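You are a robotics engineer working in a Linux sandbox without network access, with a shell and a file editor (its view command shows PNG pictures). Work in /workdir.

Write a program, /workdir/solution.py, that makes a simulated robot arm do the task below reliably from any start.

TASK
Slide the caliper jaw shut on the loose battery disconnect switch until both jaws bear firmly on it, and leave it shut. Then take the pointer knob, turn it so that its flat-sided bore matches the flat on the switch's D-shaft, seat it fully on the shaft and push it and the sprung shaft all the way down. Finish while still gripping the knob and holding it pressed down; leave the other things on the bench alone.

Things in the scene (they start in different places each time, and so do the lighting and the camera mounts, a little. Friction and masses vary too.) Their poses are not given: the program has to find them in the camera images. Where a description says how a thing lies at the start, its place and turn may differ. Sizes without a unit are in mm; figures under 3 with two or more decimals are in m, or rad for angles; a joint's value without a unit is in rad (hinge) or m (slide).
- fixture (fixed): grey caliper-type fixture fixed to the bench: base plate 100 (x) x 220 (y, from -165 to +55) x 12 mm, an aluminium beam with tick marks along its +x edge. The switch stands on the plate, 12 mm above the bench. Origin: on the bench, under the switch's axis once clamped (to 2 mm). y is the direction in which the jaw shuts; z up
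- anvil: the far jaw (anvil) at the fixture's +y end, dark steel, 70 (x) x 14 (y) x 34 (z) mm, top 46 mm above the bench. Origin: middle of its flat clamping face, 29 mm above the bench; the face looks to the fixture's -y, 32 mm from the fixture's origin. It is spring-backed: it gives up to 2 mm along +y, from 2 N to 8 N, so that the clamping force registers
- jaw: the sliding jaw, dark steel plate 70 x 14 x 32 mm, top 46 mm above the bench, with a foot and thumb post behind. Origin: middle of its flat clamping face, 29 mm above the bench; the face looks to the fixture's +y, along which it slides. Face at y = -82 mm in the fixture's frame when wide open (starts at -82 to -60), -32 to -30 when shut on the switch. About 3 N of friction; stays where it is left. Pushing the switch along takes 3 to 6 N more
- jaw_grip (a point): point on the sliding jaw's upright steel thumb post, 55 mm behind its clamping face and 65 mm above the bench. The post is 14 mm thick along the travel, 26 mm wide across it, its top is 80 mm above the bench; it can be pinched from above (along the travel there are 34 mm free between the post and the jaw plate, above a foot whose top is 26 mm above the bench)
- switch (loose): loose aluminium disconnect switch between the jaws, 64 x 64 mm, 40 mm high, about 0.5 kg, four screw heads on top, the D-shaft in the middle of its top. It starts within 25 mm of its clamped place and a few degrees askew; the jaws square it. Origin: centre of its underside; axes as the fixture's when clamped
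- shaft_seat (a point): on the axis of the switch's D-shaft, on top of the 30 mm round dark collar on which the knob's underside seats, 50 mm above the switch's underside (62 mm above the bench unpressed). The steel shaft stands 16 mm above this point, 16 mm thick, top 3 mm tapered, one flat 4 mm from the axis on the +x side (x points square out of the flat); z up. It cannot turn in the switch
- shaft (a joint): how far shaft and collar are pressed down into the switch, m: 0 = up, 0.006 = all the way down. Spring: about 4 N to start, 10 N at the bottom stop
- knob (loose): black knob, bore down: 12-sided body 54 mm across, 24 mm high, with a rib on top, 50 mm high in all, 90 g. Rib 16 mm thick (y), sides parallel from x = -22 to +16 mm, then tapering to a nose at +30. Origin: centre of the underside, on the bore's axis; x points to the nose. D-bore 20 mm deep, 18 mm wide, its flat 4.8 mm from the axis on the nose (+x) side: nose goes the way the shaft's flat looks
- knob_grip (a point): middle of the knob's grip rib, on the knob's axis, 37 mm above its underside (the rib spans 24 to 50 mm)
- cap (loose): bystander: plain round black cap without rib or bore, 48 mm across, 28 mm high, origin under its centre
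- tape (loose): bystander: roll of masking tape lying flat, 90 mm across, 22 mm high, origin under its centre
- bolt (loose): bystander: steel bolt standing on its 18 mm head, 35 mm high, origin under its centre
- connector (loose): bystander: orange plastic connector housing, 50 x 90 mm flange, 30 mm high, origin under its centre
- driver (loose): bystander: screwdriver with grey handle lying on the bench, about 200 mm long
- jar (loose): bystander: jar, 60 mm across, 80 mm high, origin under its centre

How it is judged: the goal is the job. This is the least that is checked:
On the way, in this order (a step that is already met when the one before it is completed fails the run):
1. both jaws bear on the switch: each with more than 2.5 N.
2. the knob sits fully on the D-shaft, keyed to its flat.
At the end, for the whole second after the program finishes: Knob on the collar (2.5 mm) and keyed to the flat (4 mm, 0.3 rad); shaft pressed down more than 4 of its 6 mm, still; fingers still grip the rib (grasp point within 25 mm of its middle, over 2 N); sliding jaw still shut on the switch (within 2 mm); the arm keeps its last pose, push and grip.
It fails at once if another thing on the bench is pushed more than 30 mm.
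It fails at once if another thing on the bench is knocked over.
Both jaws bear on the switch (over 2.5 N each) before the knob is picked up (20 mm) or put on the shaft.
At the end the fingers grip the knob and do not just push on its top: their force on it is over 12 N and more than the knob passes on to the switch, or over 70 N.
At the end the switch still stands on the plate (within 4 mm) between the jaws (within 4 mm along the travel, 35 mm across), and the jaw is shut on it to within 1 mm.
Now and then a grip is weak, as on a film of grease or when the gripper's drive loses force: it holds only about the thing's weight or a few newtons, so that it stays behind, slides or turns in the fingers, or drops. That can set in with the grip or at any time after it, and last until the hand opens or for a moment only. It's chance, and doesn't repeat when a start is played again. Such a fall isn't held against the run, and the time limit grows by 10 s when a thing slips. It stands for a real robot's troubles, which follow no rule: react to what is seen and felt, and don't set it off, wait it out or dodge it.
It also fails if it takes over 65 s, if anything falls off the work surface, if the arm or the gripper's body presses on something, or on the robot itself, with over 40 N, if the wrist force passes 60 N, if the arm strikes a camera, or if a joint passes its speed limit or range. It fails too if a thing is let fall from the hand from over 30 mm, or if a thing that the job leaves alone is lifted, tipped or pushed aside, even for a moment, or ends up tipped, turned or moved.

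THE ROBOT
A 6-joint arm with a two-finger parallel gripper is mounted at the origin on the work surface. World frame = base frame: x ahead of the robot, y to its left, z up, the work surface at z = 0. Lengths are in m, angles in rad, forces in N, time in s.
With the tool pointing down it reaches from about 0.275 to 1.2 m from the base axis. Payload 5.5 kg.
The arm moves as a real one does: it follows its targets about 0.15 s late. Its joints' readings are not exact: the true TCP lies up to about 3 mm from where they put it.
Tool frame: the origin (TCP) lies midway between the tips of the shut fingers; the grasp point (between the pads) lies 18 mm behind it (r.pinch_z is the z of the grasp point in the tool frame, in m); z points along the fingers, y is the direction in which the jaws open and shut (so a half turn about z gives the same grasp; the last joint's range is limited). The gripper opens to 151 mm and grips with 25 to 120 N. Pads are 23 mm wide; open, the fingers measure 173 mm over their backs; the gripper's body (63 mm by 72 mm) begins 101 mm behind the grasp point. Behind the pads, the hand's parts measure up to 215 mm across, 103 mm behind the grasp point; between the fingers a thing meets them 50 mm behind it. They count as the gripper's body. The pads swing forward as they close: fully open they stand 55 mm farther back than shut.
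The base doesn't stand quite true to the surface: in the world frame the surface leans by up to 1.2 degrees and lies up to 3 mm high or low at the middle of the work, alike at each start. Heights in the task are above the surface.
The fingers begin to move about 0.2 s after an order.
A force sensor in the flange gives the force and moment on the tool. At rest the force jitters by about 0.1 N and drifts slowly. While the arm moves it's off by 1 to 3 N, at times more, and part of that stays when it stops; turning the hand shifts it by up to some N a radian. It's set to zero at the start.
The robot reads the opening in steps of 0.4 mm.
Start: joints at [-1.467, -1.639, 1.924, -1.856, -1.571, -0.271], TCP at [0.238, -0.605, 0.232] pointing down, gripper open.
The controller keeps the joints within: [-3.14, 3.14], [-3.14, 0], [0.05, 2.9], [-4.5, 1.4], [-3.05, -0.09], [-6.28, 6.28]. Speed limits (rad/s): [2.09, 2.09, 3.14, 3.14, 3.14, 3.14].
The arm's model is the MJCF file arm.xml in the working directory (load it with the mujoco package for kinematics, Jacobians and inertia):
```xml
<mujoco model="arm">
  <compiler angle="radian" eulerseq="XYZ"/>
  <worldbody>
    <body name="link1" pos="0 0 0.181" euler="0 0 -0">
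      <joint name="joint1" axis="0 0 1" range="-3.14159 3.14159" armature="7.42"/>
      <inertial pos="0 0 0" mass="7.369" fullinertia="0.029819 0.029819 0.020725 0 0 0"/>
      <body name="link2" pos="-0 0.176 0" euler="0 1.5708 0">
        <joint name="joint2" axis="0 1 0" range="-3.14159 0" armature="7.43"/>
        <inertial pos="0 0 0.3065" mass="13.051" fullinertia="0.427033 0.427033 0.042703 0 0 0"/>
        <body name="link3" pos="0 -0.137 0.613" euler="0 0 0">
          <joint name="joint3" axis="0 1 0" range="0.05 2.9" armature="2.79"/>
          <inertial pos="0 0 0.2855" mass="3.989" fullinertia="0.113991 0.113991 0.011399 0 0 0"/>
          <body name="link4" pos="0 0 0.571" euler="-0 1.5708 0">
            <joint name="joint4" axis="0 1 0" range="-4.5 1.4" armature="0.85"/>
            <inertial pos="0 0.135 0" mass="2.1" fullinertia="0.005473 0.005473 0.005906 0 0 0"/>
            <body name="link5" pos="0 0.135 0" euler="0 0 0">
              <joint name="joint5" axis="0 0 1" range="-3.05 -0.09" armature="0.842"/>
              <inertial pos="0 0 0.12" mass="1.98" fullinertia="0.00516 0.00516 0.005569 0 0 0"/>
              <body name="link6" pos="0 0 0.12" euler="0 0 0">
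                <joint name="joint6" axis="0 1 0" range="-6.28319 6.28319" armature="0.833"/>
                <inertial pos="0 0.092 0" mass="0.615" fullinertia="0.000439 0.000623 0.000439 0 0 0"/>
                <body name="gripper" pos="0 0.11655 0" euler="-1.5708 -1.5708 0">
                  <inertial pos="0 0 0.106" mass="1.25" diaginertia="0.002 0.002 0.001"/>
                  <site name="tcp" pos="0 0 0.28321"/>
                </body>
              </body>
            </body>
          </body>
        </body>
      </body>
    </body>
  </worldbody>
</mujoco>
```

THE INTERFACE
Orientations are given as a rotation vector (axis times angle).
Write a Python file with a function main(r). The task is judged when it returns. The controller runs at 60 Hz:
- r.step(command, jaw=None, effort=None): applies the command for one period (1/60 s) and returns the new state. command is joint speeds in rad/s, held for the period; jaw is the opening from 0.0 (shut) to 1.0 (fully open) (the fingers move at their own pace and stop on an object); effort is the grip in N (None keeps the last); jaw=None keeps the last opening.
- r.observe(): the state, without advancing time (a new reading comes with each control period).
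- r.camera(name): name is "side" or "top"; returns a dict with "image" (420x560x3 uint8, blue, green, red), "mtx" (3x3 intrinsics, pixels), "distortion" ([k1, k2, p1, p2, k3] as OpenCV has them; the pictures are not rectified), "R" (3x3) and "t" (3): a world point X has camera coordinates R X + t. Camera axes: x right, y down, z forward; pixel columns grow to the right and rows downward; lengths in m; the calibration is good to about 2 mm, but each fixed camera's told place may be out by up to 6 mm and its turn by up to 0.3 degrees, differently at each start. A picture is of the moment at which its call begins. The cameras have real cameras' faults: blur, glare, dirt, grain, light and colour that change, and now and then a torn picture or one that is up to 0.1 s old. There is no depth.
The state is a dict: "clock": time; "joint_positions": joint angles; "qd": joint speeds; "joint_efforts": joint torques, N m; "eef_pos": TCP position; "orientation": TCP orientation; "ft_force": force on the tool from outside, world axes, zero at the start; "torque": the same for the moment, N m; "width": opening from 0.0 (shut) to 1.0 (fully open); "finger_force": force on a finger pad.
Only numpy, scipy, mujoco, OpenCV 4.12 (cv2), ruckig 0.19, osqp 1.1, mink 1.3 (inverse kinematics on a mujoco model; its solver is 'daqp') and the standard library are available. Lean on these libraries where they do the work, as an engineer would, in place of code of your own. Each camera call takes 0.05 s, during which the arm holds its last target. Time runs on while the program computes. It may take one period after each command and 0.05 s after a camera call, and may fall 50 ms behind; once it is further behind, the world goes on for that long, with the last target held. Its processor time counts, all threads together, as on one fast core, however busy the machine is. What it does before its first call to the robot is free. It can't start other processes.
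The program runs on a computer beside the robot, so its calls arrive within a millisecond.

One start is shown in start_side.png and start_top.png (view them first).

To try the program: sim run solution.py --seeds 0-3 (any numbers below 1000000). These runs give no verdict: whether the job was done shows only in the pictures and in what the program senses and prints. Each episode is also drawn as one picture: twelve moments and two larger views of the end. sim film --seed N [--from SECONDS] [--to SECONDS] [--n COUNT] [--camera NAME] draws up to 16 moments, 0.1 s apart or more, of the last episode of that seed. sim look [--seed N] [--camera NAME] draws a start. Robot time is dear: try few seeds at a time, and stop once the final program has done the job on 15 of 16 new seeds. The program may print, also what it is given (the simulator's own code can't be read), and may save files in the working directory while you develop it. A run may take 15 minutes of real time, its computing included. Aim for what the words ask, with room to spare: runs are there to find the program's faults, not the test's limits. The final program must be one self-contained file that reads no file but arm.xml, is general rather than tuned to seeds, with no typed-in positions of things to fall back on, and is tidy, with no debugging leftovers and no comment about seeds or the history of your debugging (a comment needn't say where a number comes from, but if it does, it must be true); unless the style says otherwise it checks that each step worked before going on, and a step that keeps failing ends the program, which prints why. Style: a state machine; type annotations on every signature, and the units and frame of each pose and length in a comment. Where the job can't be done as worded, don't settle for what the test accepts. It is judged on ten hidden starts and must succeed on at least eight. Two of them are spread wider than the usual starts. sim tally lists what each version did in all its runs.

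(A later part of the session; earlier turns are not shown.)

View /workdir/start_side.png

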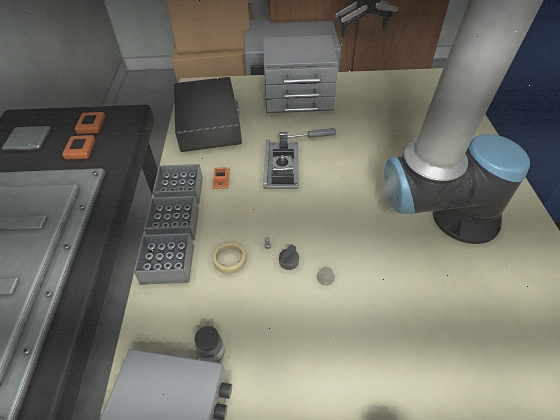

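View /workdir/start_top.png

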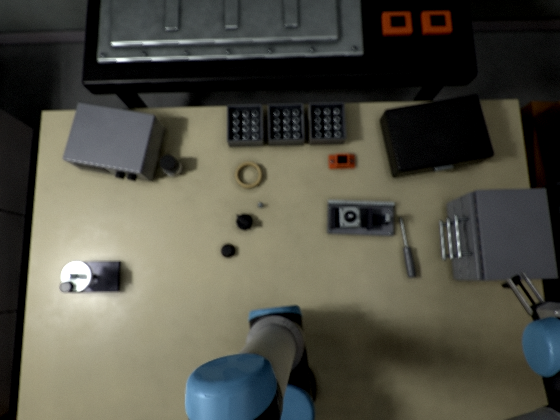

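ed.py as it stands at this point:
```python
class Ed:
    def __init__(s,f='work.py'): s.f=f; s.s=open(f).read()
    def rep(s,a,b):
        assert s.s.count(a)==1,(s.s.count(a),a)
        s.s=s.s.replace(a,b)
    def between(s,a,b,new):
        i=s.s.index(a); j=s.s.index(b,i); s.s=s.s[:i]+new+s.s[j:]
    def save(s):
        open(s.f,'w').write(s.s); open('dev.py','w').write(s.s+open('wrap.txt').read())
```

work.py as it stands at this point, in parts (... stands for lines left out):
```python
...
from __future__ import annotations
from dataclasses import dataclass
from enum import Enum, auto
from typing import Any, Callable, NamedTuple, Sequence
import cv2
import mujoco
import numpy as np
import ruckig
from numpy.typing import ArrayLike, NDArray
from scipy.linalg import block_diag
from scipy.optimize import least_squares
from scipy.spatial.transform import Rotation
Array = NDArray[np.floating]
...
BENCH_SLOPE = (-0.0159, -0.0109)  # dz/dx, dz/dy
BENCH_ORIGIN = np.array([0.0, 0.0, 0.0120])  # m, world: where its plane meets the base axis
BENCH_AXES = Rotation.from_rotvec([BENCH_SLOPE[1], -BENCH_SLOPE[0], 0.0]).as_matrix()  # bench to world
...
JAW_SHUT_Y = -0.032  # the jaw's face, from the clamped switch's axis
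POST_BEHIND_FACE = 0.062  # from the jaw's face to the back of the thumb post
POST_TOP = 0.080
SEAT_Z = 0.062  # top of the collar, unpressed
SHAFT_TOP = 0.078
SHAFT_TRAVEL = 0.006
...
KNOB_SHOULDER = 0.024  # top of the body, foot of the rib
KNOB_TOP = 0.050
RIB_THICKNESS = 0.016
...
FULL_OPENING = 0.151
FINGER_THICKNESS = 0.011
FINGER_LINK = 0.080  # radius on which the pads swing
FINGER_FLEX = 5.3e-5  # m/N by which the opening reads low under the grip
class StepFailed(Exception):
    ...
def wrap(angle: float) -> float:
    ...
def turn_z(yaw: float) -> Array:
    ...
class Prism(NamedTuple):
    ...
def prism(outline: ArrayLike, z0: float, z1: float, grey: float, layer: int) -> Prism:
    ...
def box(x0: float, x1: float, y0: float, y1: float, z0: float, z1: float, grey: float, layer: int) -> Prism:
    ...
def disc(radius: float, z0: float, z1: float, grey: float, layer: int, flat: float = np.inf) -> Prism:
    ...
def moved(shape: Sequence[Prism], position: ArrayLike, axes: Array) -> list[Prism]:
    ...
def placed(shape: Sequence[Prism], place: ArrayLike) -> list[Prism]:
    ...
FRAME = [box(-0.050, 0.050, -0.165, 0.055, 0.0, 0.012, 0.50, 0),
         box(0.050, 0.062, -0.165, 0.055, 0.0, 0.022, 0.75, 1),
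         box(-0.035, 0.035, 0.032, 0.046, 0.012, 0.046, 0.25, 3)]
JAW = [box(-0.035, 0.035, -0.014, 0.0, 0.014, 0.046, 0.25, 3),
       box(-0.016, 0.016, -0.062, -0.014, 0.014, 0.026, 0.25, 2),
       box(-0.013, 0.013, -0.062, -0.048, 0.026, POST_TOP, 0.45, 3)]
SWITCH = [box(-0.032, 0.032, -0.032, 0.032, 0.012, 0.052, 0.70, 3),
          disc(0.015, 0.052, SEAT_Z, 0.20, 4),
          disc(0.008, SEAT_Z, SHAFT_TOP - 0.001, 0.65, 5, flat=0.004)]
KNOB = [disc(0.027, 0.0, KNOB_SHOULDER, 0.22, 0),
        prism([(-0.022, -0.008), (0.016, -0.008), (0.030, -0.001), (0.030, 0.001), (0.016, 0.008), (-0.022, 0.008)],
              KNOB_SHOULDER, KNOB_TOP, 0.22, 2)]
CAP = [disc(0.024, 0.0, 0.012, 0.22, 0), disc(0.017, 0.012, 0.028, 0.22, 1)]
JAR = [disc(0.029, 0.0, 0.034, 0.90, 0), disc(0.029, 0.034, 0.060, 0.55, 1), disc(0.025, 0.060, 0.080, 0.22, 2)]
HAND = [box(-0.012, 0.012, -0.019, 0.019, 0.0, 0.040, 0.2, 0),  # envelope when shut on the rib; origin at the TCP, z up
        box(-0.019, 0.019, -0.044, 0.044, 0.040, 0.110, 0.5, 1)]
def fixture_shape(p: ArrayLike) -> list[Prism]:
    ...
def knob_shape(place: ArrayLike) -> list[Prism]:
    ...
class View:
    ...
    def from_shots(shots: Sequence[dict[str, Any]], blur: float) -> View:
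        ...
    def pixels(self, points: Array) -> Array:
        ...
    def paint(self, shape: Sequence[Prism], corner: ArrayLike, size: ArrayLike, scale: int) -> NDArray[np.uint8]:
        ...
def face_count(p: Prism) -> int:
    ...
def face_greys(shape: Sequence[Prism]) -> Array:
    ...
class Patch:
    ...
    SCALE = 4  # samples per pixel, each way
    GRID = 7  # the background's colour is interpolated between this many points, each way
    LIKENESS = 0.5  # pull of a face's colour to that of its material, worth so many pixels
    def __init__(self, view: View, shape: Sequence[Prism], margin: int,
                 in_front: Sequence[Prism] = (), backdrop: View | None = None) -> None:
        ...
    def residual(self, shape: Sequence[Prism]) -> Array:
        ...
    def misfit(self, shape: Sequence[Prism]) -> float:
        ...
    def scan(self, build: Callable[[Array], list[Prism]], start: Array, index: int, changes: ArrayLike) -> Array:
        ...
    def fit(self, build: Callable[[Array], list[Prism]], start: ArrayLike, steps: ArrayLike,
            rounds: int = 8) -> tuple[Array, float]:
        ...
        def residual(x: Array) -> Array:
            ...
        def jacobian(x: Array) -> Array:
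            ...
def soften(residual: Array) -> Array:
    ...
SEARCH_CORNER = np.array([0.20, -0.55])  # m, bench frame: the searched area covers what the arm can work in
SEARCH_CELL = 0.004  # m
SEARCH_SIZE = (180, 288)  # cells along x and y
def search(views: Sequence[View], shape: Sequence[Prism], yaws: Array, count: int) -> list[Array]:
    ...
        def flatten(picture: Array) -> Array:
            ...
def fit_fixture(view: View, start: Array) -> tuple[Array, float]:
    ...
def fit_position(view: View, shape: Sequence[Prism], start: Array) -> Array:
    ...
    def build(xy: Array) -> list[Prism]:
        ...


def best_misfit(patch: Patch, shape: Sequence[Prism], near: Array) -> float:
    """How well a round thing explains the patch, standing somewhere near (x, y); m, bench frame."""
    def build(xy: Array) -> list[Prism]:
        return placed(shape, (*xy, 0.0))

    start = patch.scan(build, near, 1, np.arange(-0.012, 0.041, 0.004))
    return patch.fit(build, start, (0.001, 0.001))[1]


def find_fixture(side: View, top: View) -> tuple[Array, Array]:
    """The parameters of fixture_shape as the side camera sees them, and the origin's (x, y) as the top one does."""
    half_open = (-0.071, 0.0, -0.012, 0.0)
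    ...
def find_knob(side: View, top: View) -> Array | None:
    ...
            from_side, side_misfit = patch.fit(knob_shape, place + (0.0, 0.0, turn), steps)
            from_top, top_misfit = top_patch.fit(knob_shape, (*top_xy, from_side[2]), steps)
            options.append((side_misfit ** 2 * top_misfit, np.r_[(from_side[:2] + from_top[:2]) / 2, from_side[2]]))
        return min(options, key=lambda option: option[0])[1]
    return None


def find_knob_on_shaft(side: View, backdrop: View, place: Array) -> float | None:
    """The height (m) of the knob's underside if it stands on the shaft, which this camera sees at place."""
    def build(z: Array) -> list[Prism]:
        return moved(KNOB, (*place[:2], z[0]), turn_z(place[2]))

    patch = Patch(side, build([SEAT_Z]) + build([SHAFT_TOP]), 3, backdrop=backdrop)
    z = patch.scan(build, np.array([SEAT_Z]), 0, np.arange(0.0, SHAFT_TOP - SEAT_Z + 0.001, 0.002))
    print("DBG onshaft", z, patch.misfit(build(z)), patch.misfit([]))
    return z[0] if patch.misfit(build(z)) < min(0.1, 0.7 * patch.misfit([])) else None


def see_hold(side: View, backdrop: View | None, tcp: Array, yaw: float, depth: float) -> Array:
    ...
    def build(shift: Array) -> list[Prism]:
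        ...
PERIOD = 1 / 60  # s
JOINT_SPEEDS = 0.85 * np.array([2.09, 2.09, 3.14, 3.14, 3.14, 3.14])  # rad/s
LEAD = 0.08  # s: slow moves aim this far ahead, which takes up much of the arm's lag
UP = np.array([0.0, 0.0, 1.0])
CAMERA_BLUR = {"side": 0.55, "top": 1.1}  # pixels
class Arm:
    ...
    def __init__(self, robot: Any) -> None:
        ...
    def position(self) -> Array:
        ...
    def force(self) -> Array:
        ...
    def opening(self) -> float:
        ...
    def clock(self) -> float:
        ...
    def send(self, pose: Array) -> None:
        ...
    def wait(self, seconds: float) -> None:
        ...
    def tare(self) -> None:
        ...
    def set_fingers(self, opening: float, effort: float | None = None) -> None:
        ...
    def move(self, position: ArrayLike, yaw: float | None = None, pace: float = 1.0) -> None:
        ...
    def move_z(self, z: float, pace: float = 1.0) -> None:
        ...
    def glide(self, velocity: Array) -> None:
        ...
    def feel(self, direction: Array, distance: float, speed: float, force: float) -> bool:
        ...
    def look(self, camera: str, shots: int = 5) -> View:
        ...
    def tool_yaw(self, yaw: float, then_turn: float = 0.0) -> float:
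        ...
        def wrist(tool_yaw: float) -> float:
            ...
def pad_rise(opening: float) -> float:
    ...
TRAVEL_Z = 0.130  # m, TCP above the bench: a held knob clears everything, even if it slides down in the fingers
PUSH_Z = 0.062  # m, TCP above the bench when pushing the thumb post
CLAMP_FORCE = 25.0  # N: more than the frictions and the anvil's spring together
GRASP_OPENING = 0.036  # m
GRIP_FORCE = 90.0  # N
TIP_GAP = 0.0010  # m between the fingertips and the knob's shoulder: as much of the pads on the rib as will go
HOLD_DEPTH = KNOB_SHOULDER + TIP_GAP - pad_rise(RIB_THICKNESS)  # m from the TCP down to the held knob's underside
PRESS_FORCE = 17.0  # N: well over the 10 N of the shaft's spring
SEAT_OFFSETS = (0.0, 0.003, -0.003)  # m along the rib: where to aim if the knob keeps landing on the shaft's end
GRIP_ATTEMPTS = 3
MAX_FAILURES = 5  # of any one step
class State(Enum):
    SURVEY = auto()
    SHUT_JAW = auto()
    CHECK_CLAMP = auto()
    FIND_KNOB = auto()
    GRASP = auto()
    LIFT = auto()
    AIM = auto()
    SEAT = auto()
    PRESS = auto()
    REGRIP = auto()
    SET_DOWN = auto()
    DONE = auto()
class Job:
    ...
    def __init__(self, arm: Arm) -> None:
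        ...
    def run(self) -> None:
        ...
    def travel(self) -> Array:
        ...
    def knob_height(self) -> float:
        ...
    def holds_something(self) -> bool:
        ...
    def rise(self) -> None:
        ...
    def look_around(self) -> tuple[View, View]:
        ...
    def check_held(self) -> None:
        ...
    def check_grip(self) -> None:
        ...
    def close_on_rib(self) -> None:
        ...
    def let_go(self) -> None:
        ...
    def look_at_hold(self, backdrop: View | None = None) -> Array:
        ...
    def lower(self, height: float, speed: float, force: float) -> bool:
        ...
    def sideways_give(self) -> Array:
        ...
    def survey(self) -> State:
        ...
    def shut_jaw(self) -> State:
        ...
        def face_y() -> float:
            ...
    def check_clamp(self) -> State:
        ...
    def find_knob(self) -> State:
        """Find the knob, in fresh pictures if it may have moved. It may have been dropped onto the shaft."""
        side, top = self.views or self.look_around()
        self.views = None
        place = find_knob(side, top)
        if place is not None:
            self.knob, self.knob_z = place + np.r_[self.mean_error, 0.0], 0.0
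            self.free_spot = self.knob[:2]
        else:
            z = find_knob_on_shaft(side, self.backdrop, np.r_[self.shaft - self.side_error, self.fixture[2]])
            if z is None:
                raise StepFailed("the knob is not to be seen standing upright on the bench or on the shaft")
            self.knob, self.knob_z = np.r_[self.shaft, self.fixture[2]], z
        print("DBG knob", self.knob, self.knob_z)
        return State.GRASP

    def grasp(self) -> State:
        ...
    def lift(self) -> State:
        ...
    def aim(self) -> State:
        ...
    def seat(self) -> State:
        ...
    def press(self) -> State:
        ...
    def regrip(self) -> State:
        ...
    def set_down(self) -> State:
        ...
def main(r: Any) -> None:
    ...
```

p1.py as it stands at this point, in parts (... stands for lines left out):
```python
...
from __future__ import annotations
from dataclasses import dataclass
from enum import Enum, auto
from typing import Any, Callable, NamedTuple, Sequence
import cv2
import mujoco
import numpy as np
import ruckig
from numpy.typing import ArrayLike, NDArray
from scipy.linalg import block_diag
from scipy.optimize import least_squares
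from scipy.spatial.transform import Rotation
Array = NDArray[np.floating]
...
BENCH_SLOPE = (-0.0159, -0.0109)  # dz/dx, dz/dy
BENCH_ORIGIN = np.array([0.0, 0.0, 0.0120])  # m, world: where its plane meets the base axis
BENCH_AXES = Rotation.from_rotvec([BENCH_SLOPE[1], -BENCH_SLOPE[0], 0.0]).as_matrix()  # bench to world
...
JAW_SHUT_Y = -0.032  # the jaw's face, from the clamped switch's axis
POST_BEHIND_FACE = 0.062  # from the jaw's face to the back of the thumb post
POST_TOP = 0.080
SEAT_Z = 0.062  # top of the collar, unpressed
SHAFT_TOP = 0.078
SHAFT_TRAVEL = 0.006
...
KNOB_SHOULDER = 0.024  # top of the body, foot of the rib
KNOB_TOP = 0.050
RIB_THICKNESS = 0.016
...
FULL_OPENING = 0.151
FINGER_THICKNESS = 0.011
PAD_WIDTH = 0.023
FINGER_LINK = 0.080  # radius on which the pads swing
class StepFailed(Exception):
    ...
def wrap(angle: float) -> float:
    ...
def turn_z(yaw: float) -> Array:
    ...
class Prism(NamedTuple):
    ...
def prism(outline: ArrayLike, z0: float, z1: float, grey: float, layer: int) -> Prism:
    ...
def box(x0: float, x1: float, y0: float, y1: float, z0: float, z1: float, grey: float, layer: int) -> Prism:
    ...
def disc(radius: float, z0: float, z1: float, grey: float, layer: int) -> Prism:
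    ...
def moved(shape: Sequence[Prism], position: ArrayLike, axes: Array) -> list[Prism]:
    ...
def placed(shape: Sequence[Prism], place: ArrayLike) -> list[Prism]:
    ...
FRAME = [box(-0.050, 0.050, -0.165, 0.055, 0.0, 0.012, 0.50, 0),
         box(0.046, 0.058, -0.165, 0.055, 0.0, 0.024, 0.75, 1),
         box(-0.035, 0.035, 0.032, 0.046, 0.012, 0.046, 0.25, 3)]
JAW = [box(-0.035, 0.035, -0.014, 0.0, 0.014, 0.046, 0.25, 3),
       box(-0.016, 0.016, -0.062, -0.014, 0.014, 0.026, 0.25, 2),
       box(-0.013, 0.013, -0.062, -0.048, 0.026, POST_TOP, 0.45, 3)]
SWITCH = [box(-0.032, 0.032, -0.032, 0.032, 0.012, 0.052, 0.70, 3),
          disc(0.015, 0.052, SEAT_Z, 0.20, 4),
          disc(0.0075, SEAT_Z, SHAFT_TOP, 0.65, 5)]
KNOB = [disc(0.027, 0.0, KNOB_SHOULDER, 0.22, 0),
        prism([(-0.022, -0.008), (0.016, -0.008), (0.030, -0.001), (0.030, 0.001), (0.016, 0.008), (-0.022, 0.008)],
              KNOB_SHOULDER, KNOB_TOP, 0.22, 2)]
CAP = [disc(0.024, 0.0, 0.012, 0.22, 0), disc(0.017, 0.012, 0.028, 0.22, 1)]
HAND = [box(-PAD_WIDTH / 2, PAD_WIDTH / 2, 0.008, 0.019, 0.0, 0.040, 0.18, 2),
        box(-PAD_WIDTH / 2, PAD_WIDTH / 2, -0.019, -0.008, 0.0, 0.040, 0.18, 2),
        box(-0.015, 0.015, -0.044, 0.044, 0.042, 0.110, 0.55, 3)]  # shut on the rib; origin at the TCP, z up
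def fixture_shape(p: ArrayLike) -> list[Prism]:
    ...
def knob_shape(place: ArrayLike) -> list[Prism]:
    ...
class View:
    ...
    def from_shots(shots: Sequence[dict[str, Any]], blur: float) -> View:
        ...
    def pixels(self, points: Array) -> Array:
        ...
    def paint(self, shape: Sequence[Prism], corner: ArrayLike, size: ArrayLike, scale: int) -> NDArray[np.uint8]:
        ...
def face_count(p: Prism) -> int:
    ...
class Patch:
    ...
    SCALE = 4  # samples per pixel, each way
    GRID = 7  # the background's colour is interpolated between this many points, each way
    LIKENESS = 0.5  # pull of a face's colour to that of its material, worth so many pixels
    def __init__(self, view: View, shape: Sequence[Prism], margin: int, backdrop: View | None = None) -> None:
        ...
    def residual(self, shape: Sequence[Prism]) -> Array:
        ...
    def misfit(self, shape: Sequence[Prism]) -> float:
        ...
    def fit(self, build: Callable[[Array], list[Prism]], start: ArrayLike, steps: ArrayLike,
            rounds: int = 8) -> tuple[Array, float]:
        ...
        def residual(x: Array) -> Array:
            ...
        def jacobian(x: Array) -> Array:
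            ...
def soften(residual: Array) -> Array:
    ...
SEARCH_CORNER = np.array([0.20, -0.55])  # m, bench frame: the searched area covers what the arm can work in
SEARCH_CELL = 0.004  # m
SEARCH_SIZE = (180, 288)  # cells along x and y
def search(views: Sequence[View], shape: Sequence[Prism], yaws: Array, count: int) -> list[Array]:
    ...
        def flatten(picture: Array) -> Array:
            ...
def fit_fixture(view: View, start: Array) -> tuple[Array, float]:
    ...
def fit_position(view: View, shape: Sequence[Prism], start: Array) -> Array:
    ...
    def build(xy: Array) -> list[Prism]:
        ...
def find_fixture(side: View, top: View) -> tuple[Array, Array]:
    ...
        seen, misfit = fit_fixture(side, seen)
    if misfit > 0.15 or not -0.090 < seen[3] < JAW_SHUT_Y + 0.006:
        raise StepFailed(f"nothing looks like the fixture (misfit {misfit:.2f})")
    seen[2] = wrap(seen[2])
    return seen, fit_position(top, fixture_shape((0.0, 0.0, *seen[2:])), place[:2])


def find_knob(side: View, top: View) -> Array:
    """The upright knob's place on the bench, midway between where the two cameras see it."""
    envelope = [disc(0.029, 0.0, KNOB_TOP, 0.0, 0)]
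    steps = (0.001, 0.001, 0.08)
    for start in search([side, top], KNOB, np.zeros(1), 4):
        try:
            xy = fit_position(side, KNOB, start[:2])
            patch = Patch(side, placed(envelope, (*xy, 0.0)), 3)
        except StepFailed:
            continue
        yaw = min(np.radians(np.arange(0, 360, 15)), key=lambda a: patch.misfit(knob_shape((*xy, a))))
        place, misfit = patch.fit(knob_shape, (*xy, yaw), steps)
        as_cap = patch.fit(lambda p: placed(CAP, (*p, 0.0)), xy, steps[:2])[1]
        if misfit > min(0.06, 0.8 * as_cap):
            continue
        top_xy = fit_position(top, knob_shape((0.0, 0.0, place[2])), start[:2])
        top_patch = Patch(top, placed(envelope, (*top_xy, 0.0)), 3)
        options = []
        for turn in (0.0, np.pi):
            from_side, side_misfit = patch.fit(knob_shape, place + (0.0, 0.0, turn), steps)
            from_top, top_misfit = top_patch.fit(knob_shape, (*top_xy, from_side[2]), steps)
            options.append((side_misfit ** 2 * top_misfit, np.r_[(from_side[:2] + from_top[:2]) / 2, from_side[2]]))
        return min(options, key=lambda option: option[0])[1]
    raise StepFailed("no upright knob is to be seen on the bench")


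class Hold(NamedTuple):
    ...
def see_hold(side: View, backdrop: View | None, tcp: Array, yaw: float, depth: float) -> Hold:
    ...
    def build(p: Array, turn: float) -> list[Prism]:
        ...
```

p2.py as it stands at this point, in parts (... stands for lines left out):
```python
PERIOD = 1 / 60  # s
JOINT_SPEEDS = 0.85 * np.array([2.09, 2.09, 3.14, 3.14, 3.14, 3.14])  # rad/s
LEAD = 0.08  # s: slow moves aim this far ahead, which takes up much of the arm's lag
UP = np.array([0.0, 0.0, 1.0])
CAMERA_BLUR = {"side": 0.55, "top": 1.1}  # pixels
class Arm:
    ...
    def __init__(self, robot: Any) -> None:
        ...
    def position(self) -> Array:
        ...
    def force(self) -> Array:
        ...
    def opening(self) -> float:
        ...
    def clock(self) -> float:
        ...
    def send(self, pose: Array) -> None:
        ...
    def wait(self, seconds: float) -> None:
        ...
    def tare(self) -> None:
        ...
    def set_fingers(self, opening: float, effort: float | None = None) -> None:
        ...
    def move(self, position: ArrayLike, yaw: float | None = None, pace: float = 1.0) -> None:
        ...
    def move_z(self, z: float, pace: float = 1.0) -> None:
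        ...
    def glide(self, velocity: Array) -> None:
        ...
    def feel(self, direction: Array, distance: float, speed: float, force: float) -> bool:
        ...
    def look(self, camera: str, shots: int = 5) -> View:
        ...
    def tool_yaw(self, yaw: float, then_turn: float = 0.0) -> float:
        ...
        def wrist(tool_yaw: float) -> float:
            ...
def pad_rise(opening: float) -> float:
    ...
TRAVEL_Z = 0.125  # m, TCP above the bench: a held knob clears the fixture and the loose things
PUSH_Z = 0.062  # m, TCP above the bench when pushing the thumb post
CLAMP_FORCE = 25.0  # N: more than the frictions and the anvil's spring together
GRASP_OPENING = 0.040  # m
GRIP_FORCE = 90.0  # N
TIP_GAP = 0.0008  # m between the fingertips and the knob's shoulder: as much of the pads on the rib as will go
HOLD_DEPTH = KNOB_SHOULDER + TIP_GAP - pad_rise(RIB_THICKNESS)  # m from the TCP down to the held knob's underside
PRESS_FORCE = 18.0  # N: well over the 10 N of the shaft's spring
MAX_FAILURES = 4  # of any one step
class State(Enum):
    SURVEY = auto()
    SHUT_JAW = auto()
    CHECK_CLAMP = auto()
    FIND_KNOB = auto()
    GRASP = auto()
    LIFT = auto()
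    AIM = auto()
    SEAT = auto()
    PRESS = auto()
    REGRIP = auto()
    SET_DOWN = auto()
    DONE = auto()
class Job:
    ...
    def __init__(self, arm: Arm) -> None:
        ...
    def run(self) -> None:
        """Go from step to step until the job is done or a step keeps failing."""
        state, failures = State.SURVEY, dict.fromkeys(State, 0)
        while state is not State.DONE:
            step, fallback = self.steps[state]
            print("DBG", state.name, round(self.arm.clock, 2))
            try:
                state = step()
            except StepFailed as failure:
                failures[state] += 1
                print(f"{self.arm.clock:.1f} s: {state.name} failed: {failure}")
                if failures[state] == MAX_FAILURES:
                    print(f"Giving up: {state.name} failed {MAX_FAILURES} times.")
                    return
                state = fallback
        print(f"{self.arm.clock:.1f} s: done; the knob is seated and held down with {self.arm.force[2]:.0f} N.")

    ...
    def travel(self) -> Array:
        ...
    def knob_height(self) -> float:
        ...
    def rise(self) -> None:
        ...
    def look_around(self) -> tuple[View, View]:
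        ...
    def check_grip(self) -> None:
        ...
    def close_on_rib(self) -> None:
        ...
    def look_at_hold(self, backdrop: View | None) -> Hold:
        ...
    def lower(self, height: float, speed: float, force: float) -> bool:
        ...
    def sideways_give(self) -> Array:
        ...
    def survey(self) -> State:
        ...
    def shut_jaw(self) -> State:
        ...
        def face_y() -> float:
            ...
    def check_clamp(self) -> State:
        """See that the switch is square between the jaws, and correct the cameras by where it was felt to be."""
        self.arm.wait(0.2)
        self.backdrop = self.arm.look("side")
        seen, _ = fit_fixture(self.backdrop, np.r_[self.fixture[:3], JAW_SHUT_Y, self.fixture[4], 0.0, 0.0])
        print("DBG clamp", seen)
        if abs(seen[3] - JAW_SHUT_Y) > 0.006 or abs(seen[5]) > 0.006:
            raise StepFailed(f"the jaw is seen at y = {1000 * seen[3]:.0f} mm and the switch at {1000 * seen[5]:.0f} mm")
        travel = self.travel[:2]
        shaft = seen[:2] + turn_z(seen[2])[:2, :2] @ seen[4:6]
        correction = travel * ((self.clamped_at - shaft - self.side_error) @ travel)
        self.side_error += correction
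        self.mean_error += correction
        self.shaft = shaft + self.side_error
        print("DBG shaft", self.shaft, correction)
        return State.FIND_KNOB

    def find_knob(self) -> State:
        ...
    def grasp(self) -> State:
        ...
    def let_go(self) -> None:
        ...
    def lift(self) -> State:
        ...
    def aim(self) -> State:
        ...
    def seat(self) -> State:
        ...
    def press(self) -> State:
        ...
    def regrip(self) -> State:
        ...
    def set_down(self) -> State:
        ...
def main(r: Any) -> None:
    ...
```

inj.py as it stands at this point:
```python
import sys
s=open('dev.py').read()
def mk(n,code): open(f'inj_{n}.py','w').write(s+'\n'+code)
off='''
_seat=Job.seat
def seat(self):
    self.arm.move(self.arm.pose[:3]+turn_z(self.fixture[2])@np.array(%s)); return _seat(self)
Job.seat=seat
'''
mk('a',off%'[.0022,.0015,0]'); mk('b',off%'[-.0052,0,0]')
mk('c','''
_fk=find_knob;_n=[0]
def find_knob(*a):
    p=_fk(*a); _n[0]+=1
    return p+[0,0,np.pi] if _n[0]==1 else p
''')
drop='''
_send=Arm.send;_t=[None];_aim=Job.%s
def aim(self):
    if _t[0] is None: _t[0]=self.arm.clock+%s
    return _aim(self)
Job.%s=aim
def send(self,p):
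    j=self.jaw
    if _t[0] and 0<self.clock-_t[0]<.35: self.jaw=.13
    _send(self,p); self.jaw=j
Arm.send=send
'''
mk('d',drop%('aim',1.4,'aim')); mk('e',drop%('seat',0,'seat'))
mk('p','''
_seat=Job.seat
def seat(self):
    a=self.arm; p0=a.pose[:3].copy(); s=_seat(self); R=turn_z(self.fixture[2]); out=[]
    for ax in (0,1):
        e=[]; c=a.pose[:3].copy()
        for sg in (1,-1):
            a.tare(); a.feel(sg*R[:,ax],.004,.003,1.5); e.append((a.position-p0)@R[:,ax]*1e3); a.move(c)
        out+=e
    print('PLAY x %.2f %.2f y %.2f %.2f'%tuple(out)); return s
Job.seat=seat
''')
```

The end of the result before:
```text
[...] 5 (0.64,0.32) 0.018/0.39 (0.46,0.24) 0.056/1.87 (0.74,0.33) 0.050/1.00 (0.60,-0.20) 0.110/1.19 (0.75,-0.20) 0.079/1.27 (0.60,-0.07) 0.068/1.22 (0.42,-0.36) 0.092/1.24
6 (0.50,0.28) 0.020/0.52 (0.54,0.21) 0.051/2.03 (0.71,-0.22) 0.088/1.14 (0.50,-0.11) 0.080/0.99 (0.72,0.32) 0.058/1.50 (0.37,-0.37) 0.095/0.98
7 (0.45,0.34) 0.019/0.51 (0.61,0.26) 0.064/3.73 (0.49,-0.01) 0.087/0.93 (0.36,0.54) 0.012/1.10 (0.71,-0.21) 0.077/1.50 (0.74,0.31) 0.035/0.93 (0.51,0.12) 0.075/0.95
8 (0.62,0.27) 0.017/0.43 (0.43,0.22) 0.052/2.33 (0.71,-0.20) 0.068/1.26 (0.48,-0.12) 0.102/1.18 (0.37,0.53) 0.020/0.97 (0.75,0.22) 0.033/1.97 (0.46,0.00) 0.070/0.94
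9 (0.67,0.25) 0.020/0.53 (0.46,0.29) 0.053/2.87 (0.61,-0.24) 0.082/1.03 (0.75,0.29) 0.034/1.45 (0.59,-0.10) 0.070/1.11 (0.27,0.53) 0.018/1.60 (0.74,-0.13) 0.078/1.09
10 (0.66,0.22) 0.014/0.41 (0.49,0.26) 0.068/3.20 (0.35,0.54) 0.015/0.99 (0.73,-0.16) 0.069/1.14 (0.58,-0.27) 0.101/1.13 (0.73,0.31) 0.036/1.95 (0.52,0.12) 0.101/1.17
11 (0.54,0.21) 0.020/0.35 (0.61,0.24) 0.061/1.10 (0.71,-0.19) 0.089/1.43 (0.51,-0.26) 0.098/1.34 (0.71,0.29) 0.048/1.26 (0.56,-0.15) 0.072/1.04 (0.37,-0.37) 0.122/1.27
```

```bash
cd /workdir; cat > t9.py <<'E'
from work import *
import work,pickle,glob
from multiprocessing import Pool
work.print=lambda *a:None
cv2.setNumThreads(1)
envelope = [disc(0.029, 0.0, KNOB_TOP, 0.0, 0)];steps = (0.001, 0.001, 0.08)
def views(f):
    d=pickle.load(open(f,'rb'))
    if 'runs' in f: d={n:[s[2] for s in d[1][:10] if s[0]==n] for n in ('side','top')}
    return [View.from_shots(d[n],CAMERA_BLUR[n]) for n in ('side','top')]
def one(f):
    side,top=views(f); fx,tp=find_fixture(side,top); off=tp-fx[:2]; out=[]
    for start in search([side, top], KNOB, np.zeros(1), 6):
        try:
            xy = fit_position(side, KNOB, start[:2]); patch = Patch(side, placed(envelope, (*xy, 0.0)), 3)
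        except StepFailed: continue
        yaws = sorted(np.radians(np.arange(0, 360, 20)), key=lambda a: patch.misfit(knob_shape((*xy, a))))
        place, misfit = min((patch.fit(knob_shape, (*xy, a), steps) for a in yaws[:8]), key=lambda fit: fit[1])
        c,j=[best_misfit(patch,o,xy) for o in (CAP,JAR)]
        if misfit/c>.9 or misfit>.07: continue
        t=fit_position(top, knob_shape((0.0, 0.0, place[2])), start[:2])
        out.append('(%.2f,%.2f) %.3f c%.2f j%.2f d%4.1f |'%(*xy,misfit,misfit/c,misfit/j,1e3*np.linalg.norm(t-place[:2]-off)))
    return f[-10:]+' '+' '.join(out)
if __name__=='__main__':
  with Pool(4) as P: print('\n'.join(P.map(one,sorted(glob.glob('data/*'))+sorted(glob.glob('runs/*'))[10:])))
E
OMP_NUM_THREADS=1 OPENBLAS_NUM_THREADS=1 python t9.py; ls -t runs | head -1
```

View /workdir/pics/film_37_16.png

```text
ata/g0.pkl (0.54,0.30) 0.025 c0.52 j0.57 d 2.5 | (0.78,0.27) 0.040 c0.77 j0.56 d 6.9 | (0.40,-0.42) 0.067 c0.88 j0.63 d17.2 |
ata/g1.pkl (0.52,0.20) 0.017 c0.42 j0.57 d 3.0 | (0.71,0.25) 0.038 c0.77 j2.02 d13.0 |
ta/g10.pkl (0.66,0.22) 0.014 c0.41 j0.37 d 1.3 | (0.73,0.31) 0.036 c0.85 j1.95 d 3.7 |
ta/g11.pkl (0.54,0.21) 0.020 c0.35 j0.25 d 8.5 |
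ata/g2.pkl (0.51,0.13) 0.017 c0.41 j0.60 d 0.8 | (0.73,0.30) 0.023 c0.73 j1.33 d 9.7 |
ata/g3.pkl (0.59,0.14) 0.015 c0.30 j0.38 d 0.9 | (0.72,0.32) 0.027 c0.72 j1.26 d18.0 |
ata/g4.pkl (0.56,0.30) 0.025 c0.48 j0.44 d 1.1 |
ata/g5.pkl (0.64,0.32) 0.018 c0.36 j0.39 d 3.4 |
ata/g6.pkl (0.50,0.28) 0.020 c0.45 j0.52 d 1.4 | (0.72,0.32) 0.058 c0.77 j1.50 d17.2 |
ata/g7.pkl (0.45,0.34) 0.019 c0.43 j0.51 d 3.1 |
ata/g8.pkl (0.62,0.27) 0.017 c0.36 j0.43 d 3.5 |
ata/g9.pkl (0.67,0.25) 0.020 c0.47 j0.53 d 5.9 |
004383.pkl (0.55,0.31) 0.017 c0.46 j0.52 d 3.1 |
344570.pkl (0.58,0.15) 0.018 c0.46 j0.48 d 7.1 |
026759.pkl (0.52,0.35) 0.014 c0.33 j0.39 d 2.3 |
036234.pkl (0.54,0.29) 0.014 c0.35 j0.38 d 3.0 | (0.74,0.31) 0.048 c0.76 j1.48 d12.6 |
670159.pkl (0.54,0.35) 0.013 c0.27 j0.27 d 2.5 | (0.72,0.32) 0.063 c0.87 j0.88 d 8.3 |
278897.pkl (0.46,0.26) 0.022 c0.51 j0.29 d 0.8 | (0.34,0.54) 0.018 c0.86 j0.90 d 6.0 | (0.76,0.33) 0.039 c0.67 j1.28 d12.1 |
406638.pkl (0.66,0.12) 0.025 c0.44 j0.51 d 1.7 |
410367.pkl (0.54,0.22) 0.020 c0.41 j0.56 d 5.1 | (0.74,0.28) 0.040 c0.73 j2.07 d11.4 |
601554.pkl (0.60,0.18) 0.019 c0.54 j0.62 d 1.4 | (0.74,0.30) 0.039 c0.74 j1.90 d14.7 |
185019.pkl (0.52,0.18) 0.018 c0.46 j0.56 d 3.4 | (0.71,0.29) 0.038 c0.89 j1.96 d 7.6 | (0.46,-0.39) 0.066 c0.78 j0.61 d18.8 |
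702726.pkl (0.47,0.22) 0.020 c0.40 j0.24 d 2.4 | (0.39,-0.33) 0.045 c0.89 j0.54 d 8.1 |
236171.pkl (0.54,0.35) 0.013 c0.27 j0.27 d 2.5 | (0.72,0.32) 0.063 c0.87 j0.88 d 8.3 |
9977236171.pkl
```

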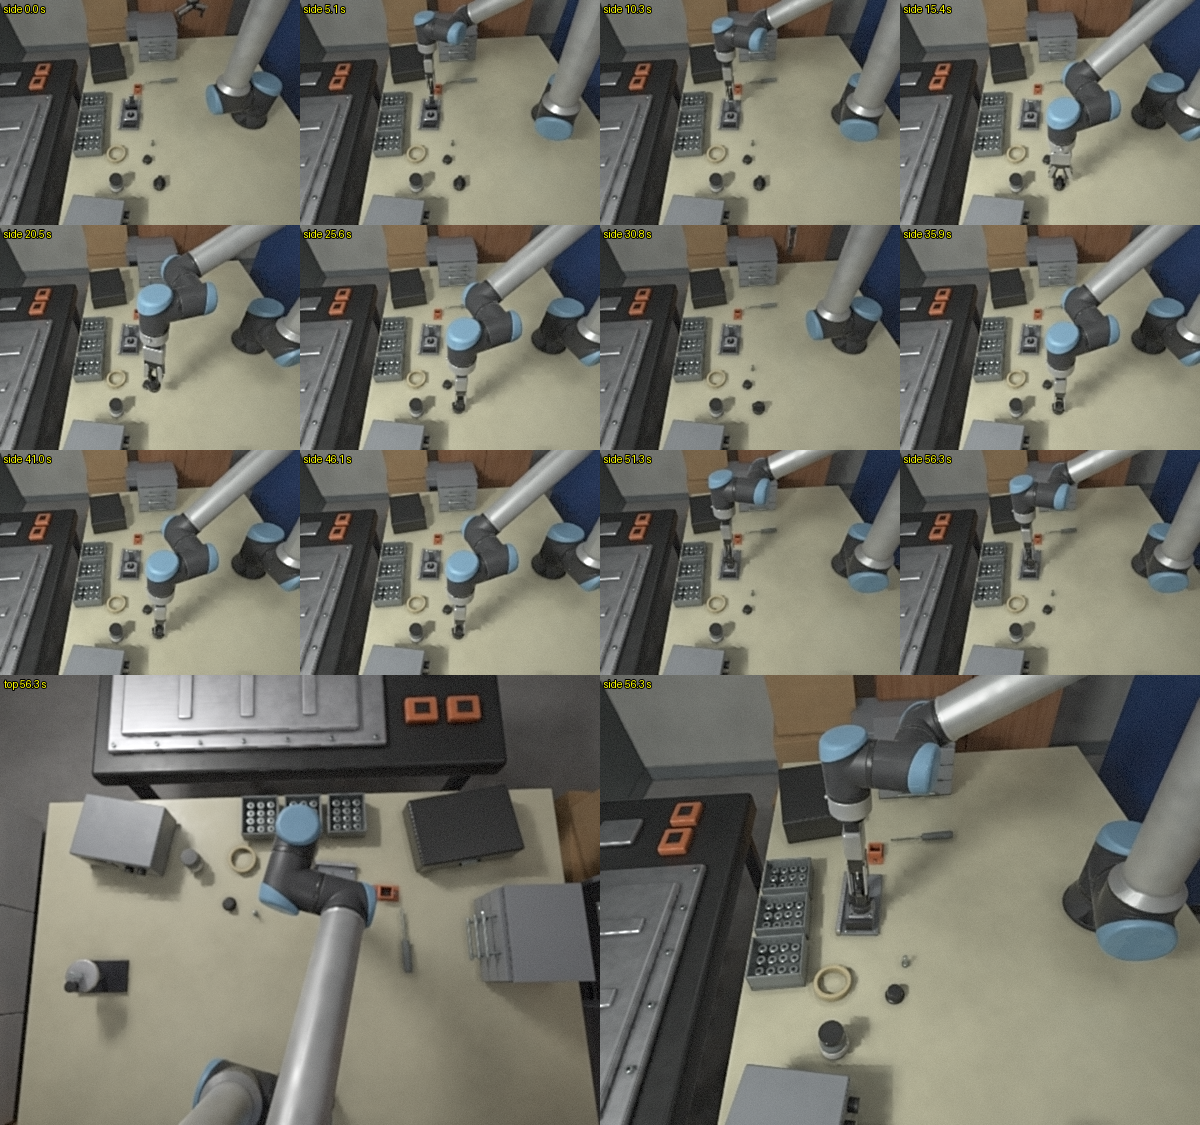

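```bash
cd /workdir; python - <<'E'
from ed import *
e=Ed()
e.rep("""    start = patch.scan(build, near, 1, np.arange(-0.012, 0.041, 0.004))
    return patch.fit(build, start, (0.001, 0.001))[1]""","""    for index, reach in ((1, 0.032), (0, 0.012), (1, 0.008)):
        near = patch.scan(build, near, index, np.arange(-reach, reach + 0.001, 0.004))
    return patch.fit(build, near, (0.001, 0.001))[1]""")
e.between("def find_knob(side","def find_knob_on_shaft",'''KNOB_ENVELOPE = [disc(0.029, 0.0, KNOB_TOP, 0.0, 0)]
KNOB_STEPS = (0.001, 0.001, 0.08)


def try_as_knob(side: View, start: Array) -> tuple[float, Array]:
    """Fit the knob to the thing near start. Returns a doubt, over 1 if it looks like something else, and its place."""
    try:
        xy = fit_position(side, KNOB, start[:2])
        patch = Patch(side, placed(KNOB_ENVELOPE, (*xy, 0.0)), 3)
    except StepFailed:
        return np.inf, start
    yaws = sorted(np.radians(np.arange(0, 360, 20)), key=lambda yaw: patch.misfit(knob_shape((*xy, yaw))))
    place, misfit = min((patch.fit(knob_shape, (*xy, yaw), KNOB_STEPS) for yaw in yaws[:8]), key=lambda fit: fit[1])
    return misfit / min(0.05, 0.7 * best_misfit(patch, CAP, xy), 0.85 * best_misfit(patch, JAR, xy)), place


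def find_knob(side: View, top: View, max_doubt: float) -> Array | None:
    """The place of the knob if it stands upright on the bench, midway between where the two cameras see it."""
    candidates = []
    for start in search([side, top], KNOB, np.zeros(1), 4):
        candidates.append((*try_as_knob(side, start), start))
        print("DBG kn", candidates[-1][:2])
        if candidates[-1][0] < 0.8:
            break
    doubt, place, start = min(candidates, key=lambda candidate: candidate[0])
    if doubt > max_doubt:
        return None
    # Both cameras have a say in which end of the rib is the nose; the sharper one counts double.
    top_xy = fit_position(top, knob_shape((0.0, 0.0, place[2])), start[:2])
    side_patch = Patch(side, placed(KNOB_ENVELOPE, place), 3)
    top_patch = Patch(top, placed(KNOB_ENVELOPE, (*top_xy, 0.0)), 3)
    options = []
    for turn in (0.0, np.pi):
        from_side, side_misfit = side_patch.fit(knob_shape, place + (0.0, 0.0, turn), KNOB_STEPS)
        from_top, top_misfit = top_patch.fit(knob_shape, (*top_xy, from_side[2]), KNOB_STEPS)
        options.append((side_misfit ** 2 * top_misfit, np.r_[(from_side[:2] + from_top[:2]) / 2, from_side[2]]))
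    print("DBG nose", options[1][0] / options[0][0])
    return min(options, key=lambda option: option[0])[1]


''')
e.rep("""        side, top = self.views or self.look_around()
        self.views = None
        place = find_knob(side, top)
""","""        max_doubt = 1.3 if self.views else 1.0  # until it has been handled, it is sure to stand on the bench
        side, top = self.views or self.look_around()
        self.views = None
        place = find_knob(side, top, max_doubt)
""")
e.rep('''        if abs(seen[3] - JAW_SHUT_Y) > 0.006 or abs(seen[5]) > 0.006:
            raise StepFailed(f"the jaw is seen at y = {1000 * seen[3]:.0f} mm and the switch at {1000 * seen[5]:.0f} mm")
''','''        jaw_y, _, switch_y, switch_yaw = seen[3:]
        if abs(jaw_y - switch_y - JAW_SHUT_Y) > 0.007 or abs(switch_y) > 0.008 or abs(switch_yaw) > 0.12:
            raise StepFailed(f"the jaw is seen at y = {1000 * jaw_y:.0f} mm and the switch at {1000 * switch_y:.0f} mm, "
                             f"{switch_yaw:.2f} rad askew")
''')
e.rep('''        print(f"{self.arm.clock:.1f} s: done; the knob is seated and held down with {self.arm.force[2]:.0f} N.")''',
'''        print(f"{self.arm.clock:.1f} s: done. The knob is {1000 * (SEAT_Z - self.knob_height):.1f} mm down, pressed "
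              f"with {self.arm.force[2]:.0f} N and gripped with {self.arm.state['finger_force']:.0f} N.")''')
e.save()
s=open('inj.py').read().replace("<.35: self.jaw=.13","<.6: self.jaw=.14")
s+='''
mk('f',"""
_p=Job.press;_n=[0]
def press(self):
    _n[0]+=1
    if _n[0]==1: self.arm.effort=25
    return _p(self)
Job.press=press
""")
'''
open('inj.py','w').write(s)
E
python inj.py; i=23; for n in c e f; do sim run inj_$n.py --seeds $i-$i | grep -v -e 'DBG stop' -e printed -e misfit -e rest -e 'DBG fix' -e 'DBG hold' -e 'DBG shaft'; i=$((i+1)); done
```

```text
seed 23: ran (35.27 s, 1.27 s of it while the program computed)
  peaks (forces smoothed over 0.04 s; joint_speed as a share of its limit): {'wrist_N': 30.8, 'joint_speed': 0.51}
    LOG runs/320048587.pkl
    DBG SURVEY 0.0
    DBG SHUT_JAW 0.0
    DBG CHECK_CLAMP 10.85
    DBG clamp [ 0.458  -0.0623 -0.264  -0.0297  0.0021  0.0027  0.0253]
    DBG FIND_KNOB 11.05
    DBG kn (0.4919955827673472, array([0.5821, 0.3466, 5.3484]))
    DBG nose 3.621635378676694
    DBG knob [0.5835 0.345  8.49  ] 0.0
    DBG GRASP 11.05
    DBG shoulder True -0.00027429297985216705
    DBG LIFT 17.45
    DBG AIM 18.57
    DBG aim 0.0007436467881760778 -0.0025285544535297794
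    DBG SEAT 22.7
    DBG seat True 0.07361743249581768 [ 0.0003 -0.0001 -0.0113] [-1.1305  0.7955  8.4975]
    24.2 s: SEAT failed: the knob is stopped 12 mm above the collar
    DBG AIM 24.18
    DBG aim 0.0005726016980533101 -0.002534959538078358
    DBG SEAT 25.78
    DBG seat True 0.07468041254383845 [ 0.0003 -0.     -0.0103] [-1.7408  0.9437  8.1418]
    27.2 s: SEAT failed: the knob is stopped 13 mm above the collar
    DBG AIM 27.2
    DBG aim 0.0005444765596273851 -0.0025029125999689126
    DBG SEAT 28.87
    DBG seat False 0.06594206271385367 [ 0.0002 -0.0002 -0.019 ] [-1.6502  0.4579  6.7461]
    DBG PRESS 31.07
    DBG press 0.056623929748559516 [-1.0301  1.077  16.1056] [-0.0037 -0.0001  0.0809]
    34.0 s: done. The knob is 5.4 mm down, pressed with 16 N and gripped with 95 N.
seed 23 drawn, picture: /workdir/pics/film_38_23.png
1 run
seed 24: ran (42.68 s, 2.6 s of it while the program computed)
  peaks (forces smoothed over 0.04 s; joint_speed as a share of its limit): {'wrist_N': 35.36, 'joint_speed': 0.51}
    LOG runs/490291997.pkl
    DBG SURVEY 0.0
    DBG SHUT_JAW 0.0
    DBG CHECK_CLAMP 9.53
    DBG clamp [ 0.4792 -0.1783  0.0047 -0.0279  0.0025  0.0024 -0.0179]
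    DBG FIND_KNOB 9.73
    DBG kn (0.7152392611037734, array([0.6472, 0.2848, 0.2974]))
    DBG nose 6.042074680299522
    DBG knob [0.6423 0.2877 0.3003] 0.0
    DBG GRASP 9.73
    DBG shoulder True -0.00025857612699469595
    DBG LIFT 16.46
    DBG AIM 17.57
    DBG aim 0.0028632386513504585 0.00020895090661056482
    DBG SEAT 21.19
    21.6 s: SEAT failed: the fingers stand 21.2 mm apart: they are not full on the rib
    DBG AIM 21.57
    22.1 s: AIM failed: the fingers stand 9.3 mm apart: they are not full on the rib
    DBG SET_DOWN 22.09
    DBG FIND_KNOB 24.38
    DBG kn (4.64469202406584, array([0.4197, 0.2831, 1.7451]))
    DBG kn (1.7199035779474288, array([ 0.721 , -0.1857,  0.3545]))
    DBG kn (2.238269628711422, array([ 0.478 , -0.2271,  2.9471]))
    DBG kn (3.857259557035194, array([ 0.7377,  0.2815, -0.0145]))
    DBG onshaft [0.062] 0.043978767620921864 0.09726917462626088
    DBG knob [ 0.4778 -0.1714  0.0064] 0.062
    DBG GRASP 27.79
    DBG shoulder True -0.0005295486683081635
    DBG AIM 35.07
    DBG aim 0.00017670071987889078 -6.089813827066832e-05
    DBG SEAT 36.55
    DBG seat False 0.06585238624881876 [ 0.      0.     -0.0191] [-0.3133  0.2071  0.4416]
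    DBG PRESS 38.62
    DBG press 0.0565023970185059 [-1.0477  0.5548 16.1544] [ 0.0002 -0.0003  0.0808]
    41.4 s: done. The knob is 5.5 mm down, pressed with 16 N and gripped with 95 N.
seed 24 drawn, picture: /workdir/pics/film_39_24.png
1 run
seed 25: ran (27.38 s, 1.47 s of it while the program computed)
  peaks (forces smoothed over 0.04 s; joint_speed as a share of its limit): {'wrist_N': 33.85, 'joint_speed': 0.43}
    LOG runs/705554771.pkl
    DBG SURVEY 0.0
    DBG SHUT_JAW 0.0
    DBG CHECK_CLAMP 10.19
    DBG clamp [ 0.4993 -0.1367 -0.101  -0.0286 -0.0031  0.0038 -0.0196]
    DBG FIND_KNOB 10.39
    DBG kn (0.6550352512148361, array([0.5704, 0.2408, 6.0116]))
    DBG nose 1.8362468195742037
    DBG knob [0.5668 0.2332 6.0116] 0.0
    DBG GRASP 10.39
    DBG shoulder True -0.00034494887802803686
    DBG LIFT 16.78
    DBG AIM 17.9
    DBG aim 0.0013275794469889547 -0.002396386746756212
    DBG SEAT 21.32
    DBG seat False 0.06586321295553976 [ 0.     -0.     -0.0191] [-0.127  -0.3813  0.4607]
    DBG PRESS 23.38
    DBG press 0.05673235029416434 [-1.3682  0.9909 16.0782] [-0.0011 -0.0003  0.081 ]
    26.1 s: done. The knob is 5.3 mm down, pressed with 16 N and gripped with 95 N.
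seed 25 drawn, picture: /workdir/pics/film_40_25.png
1 run
```

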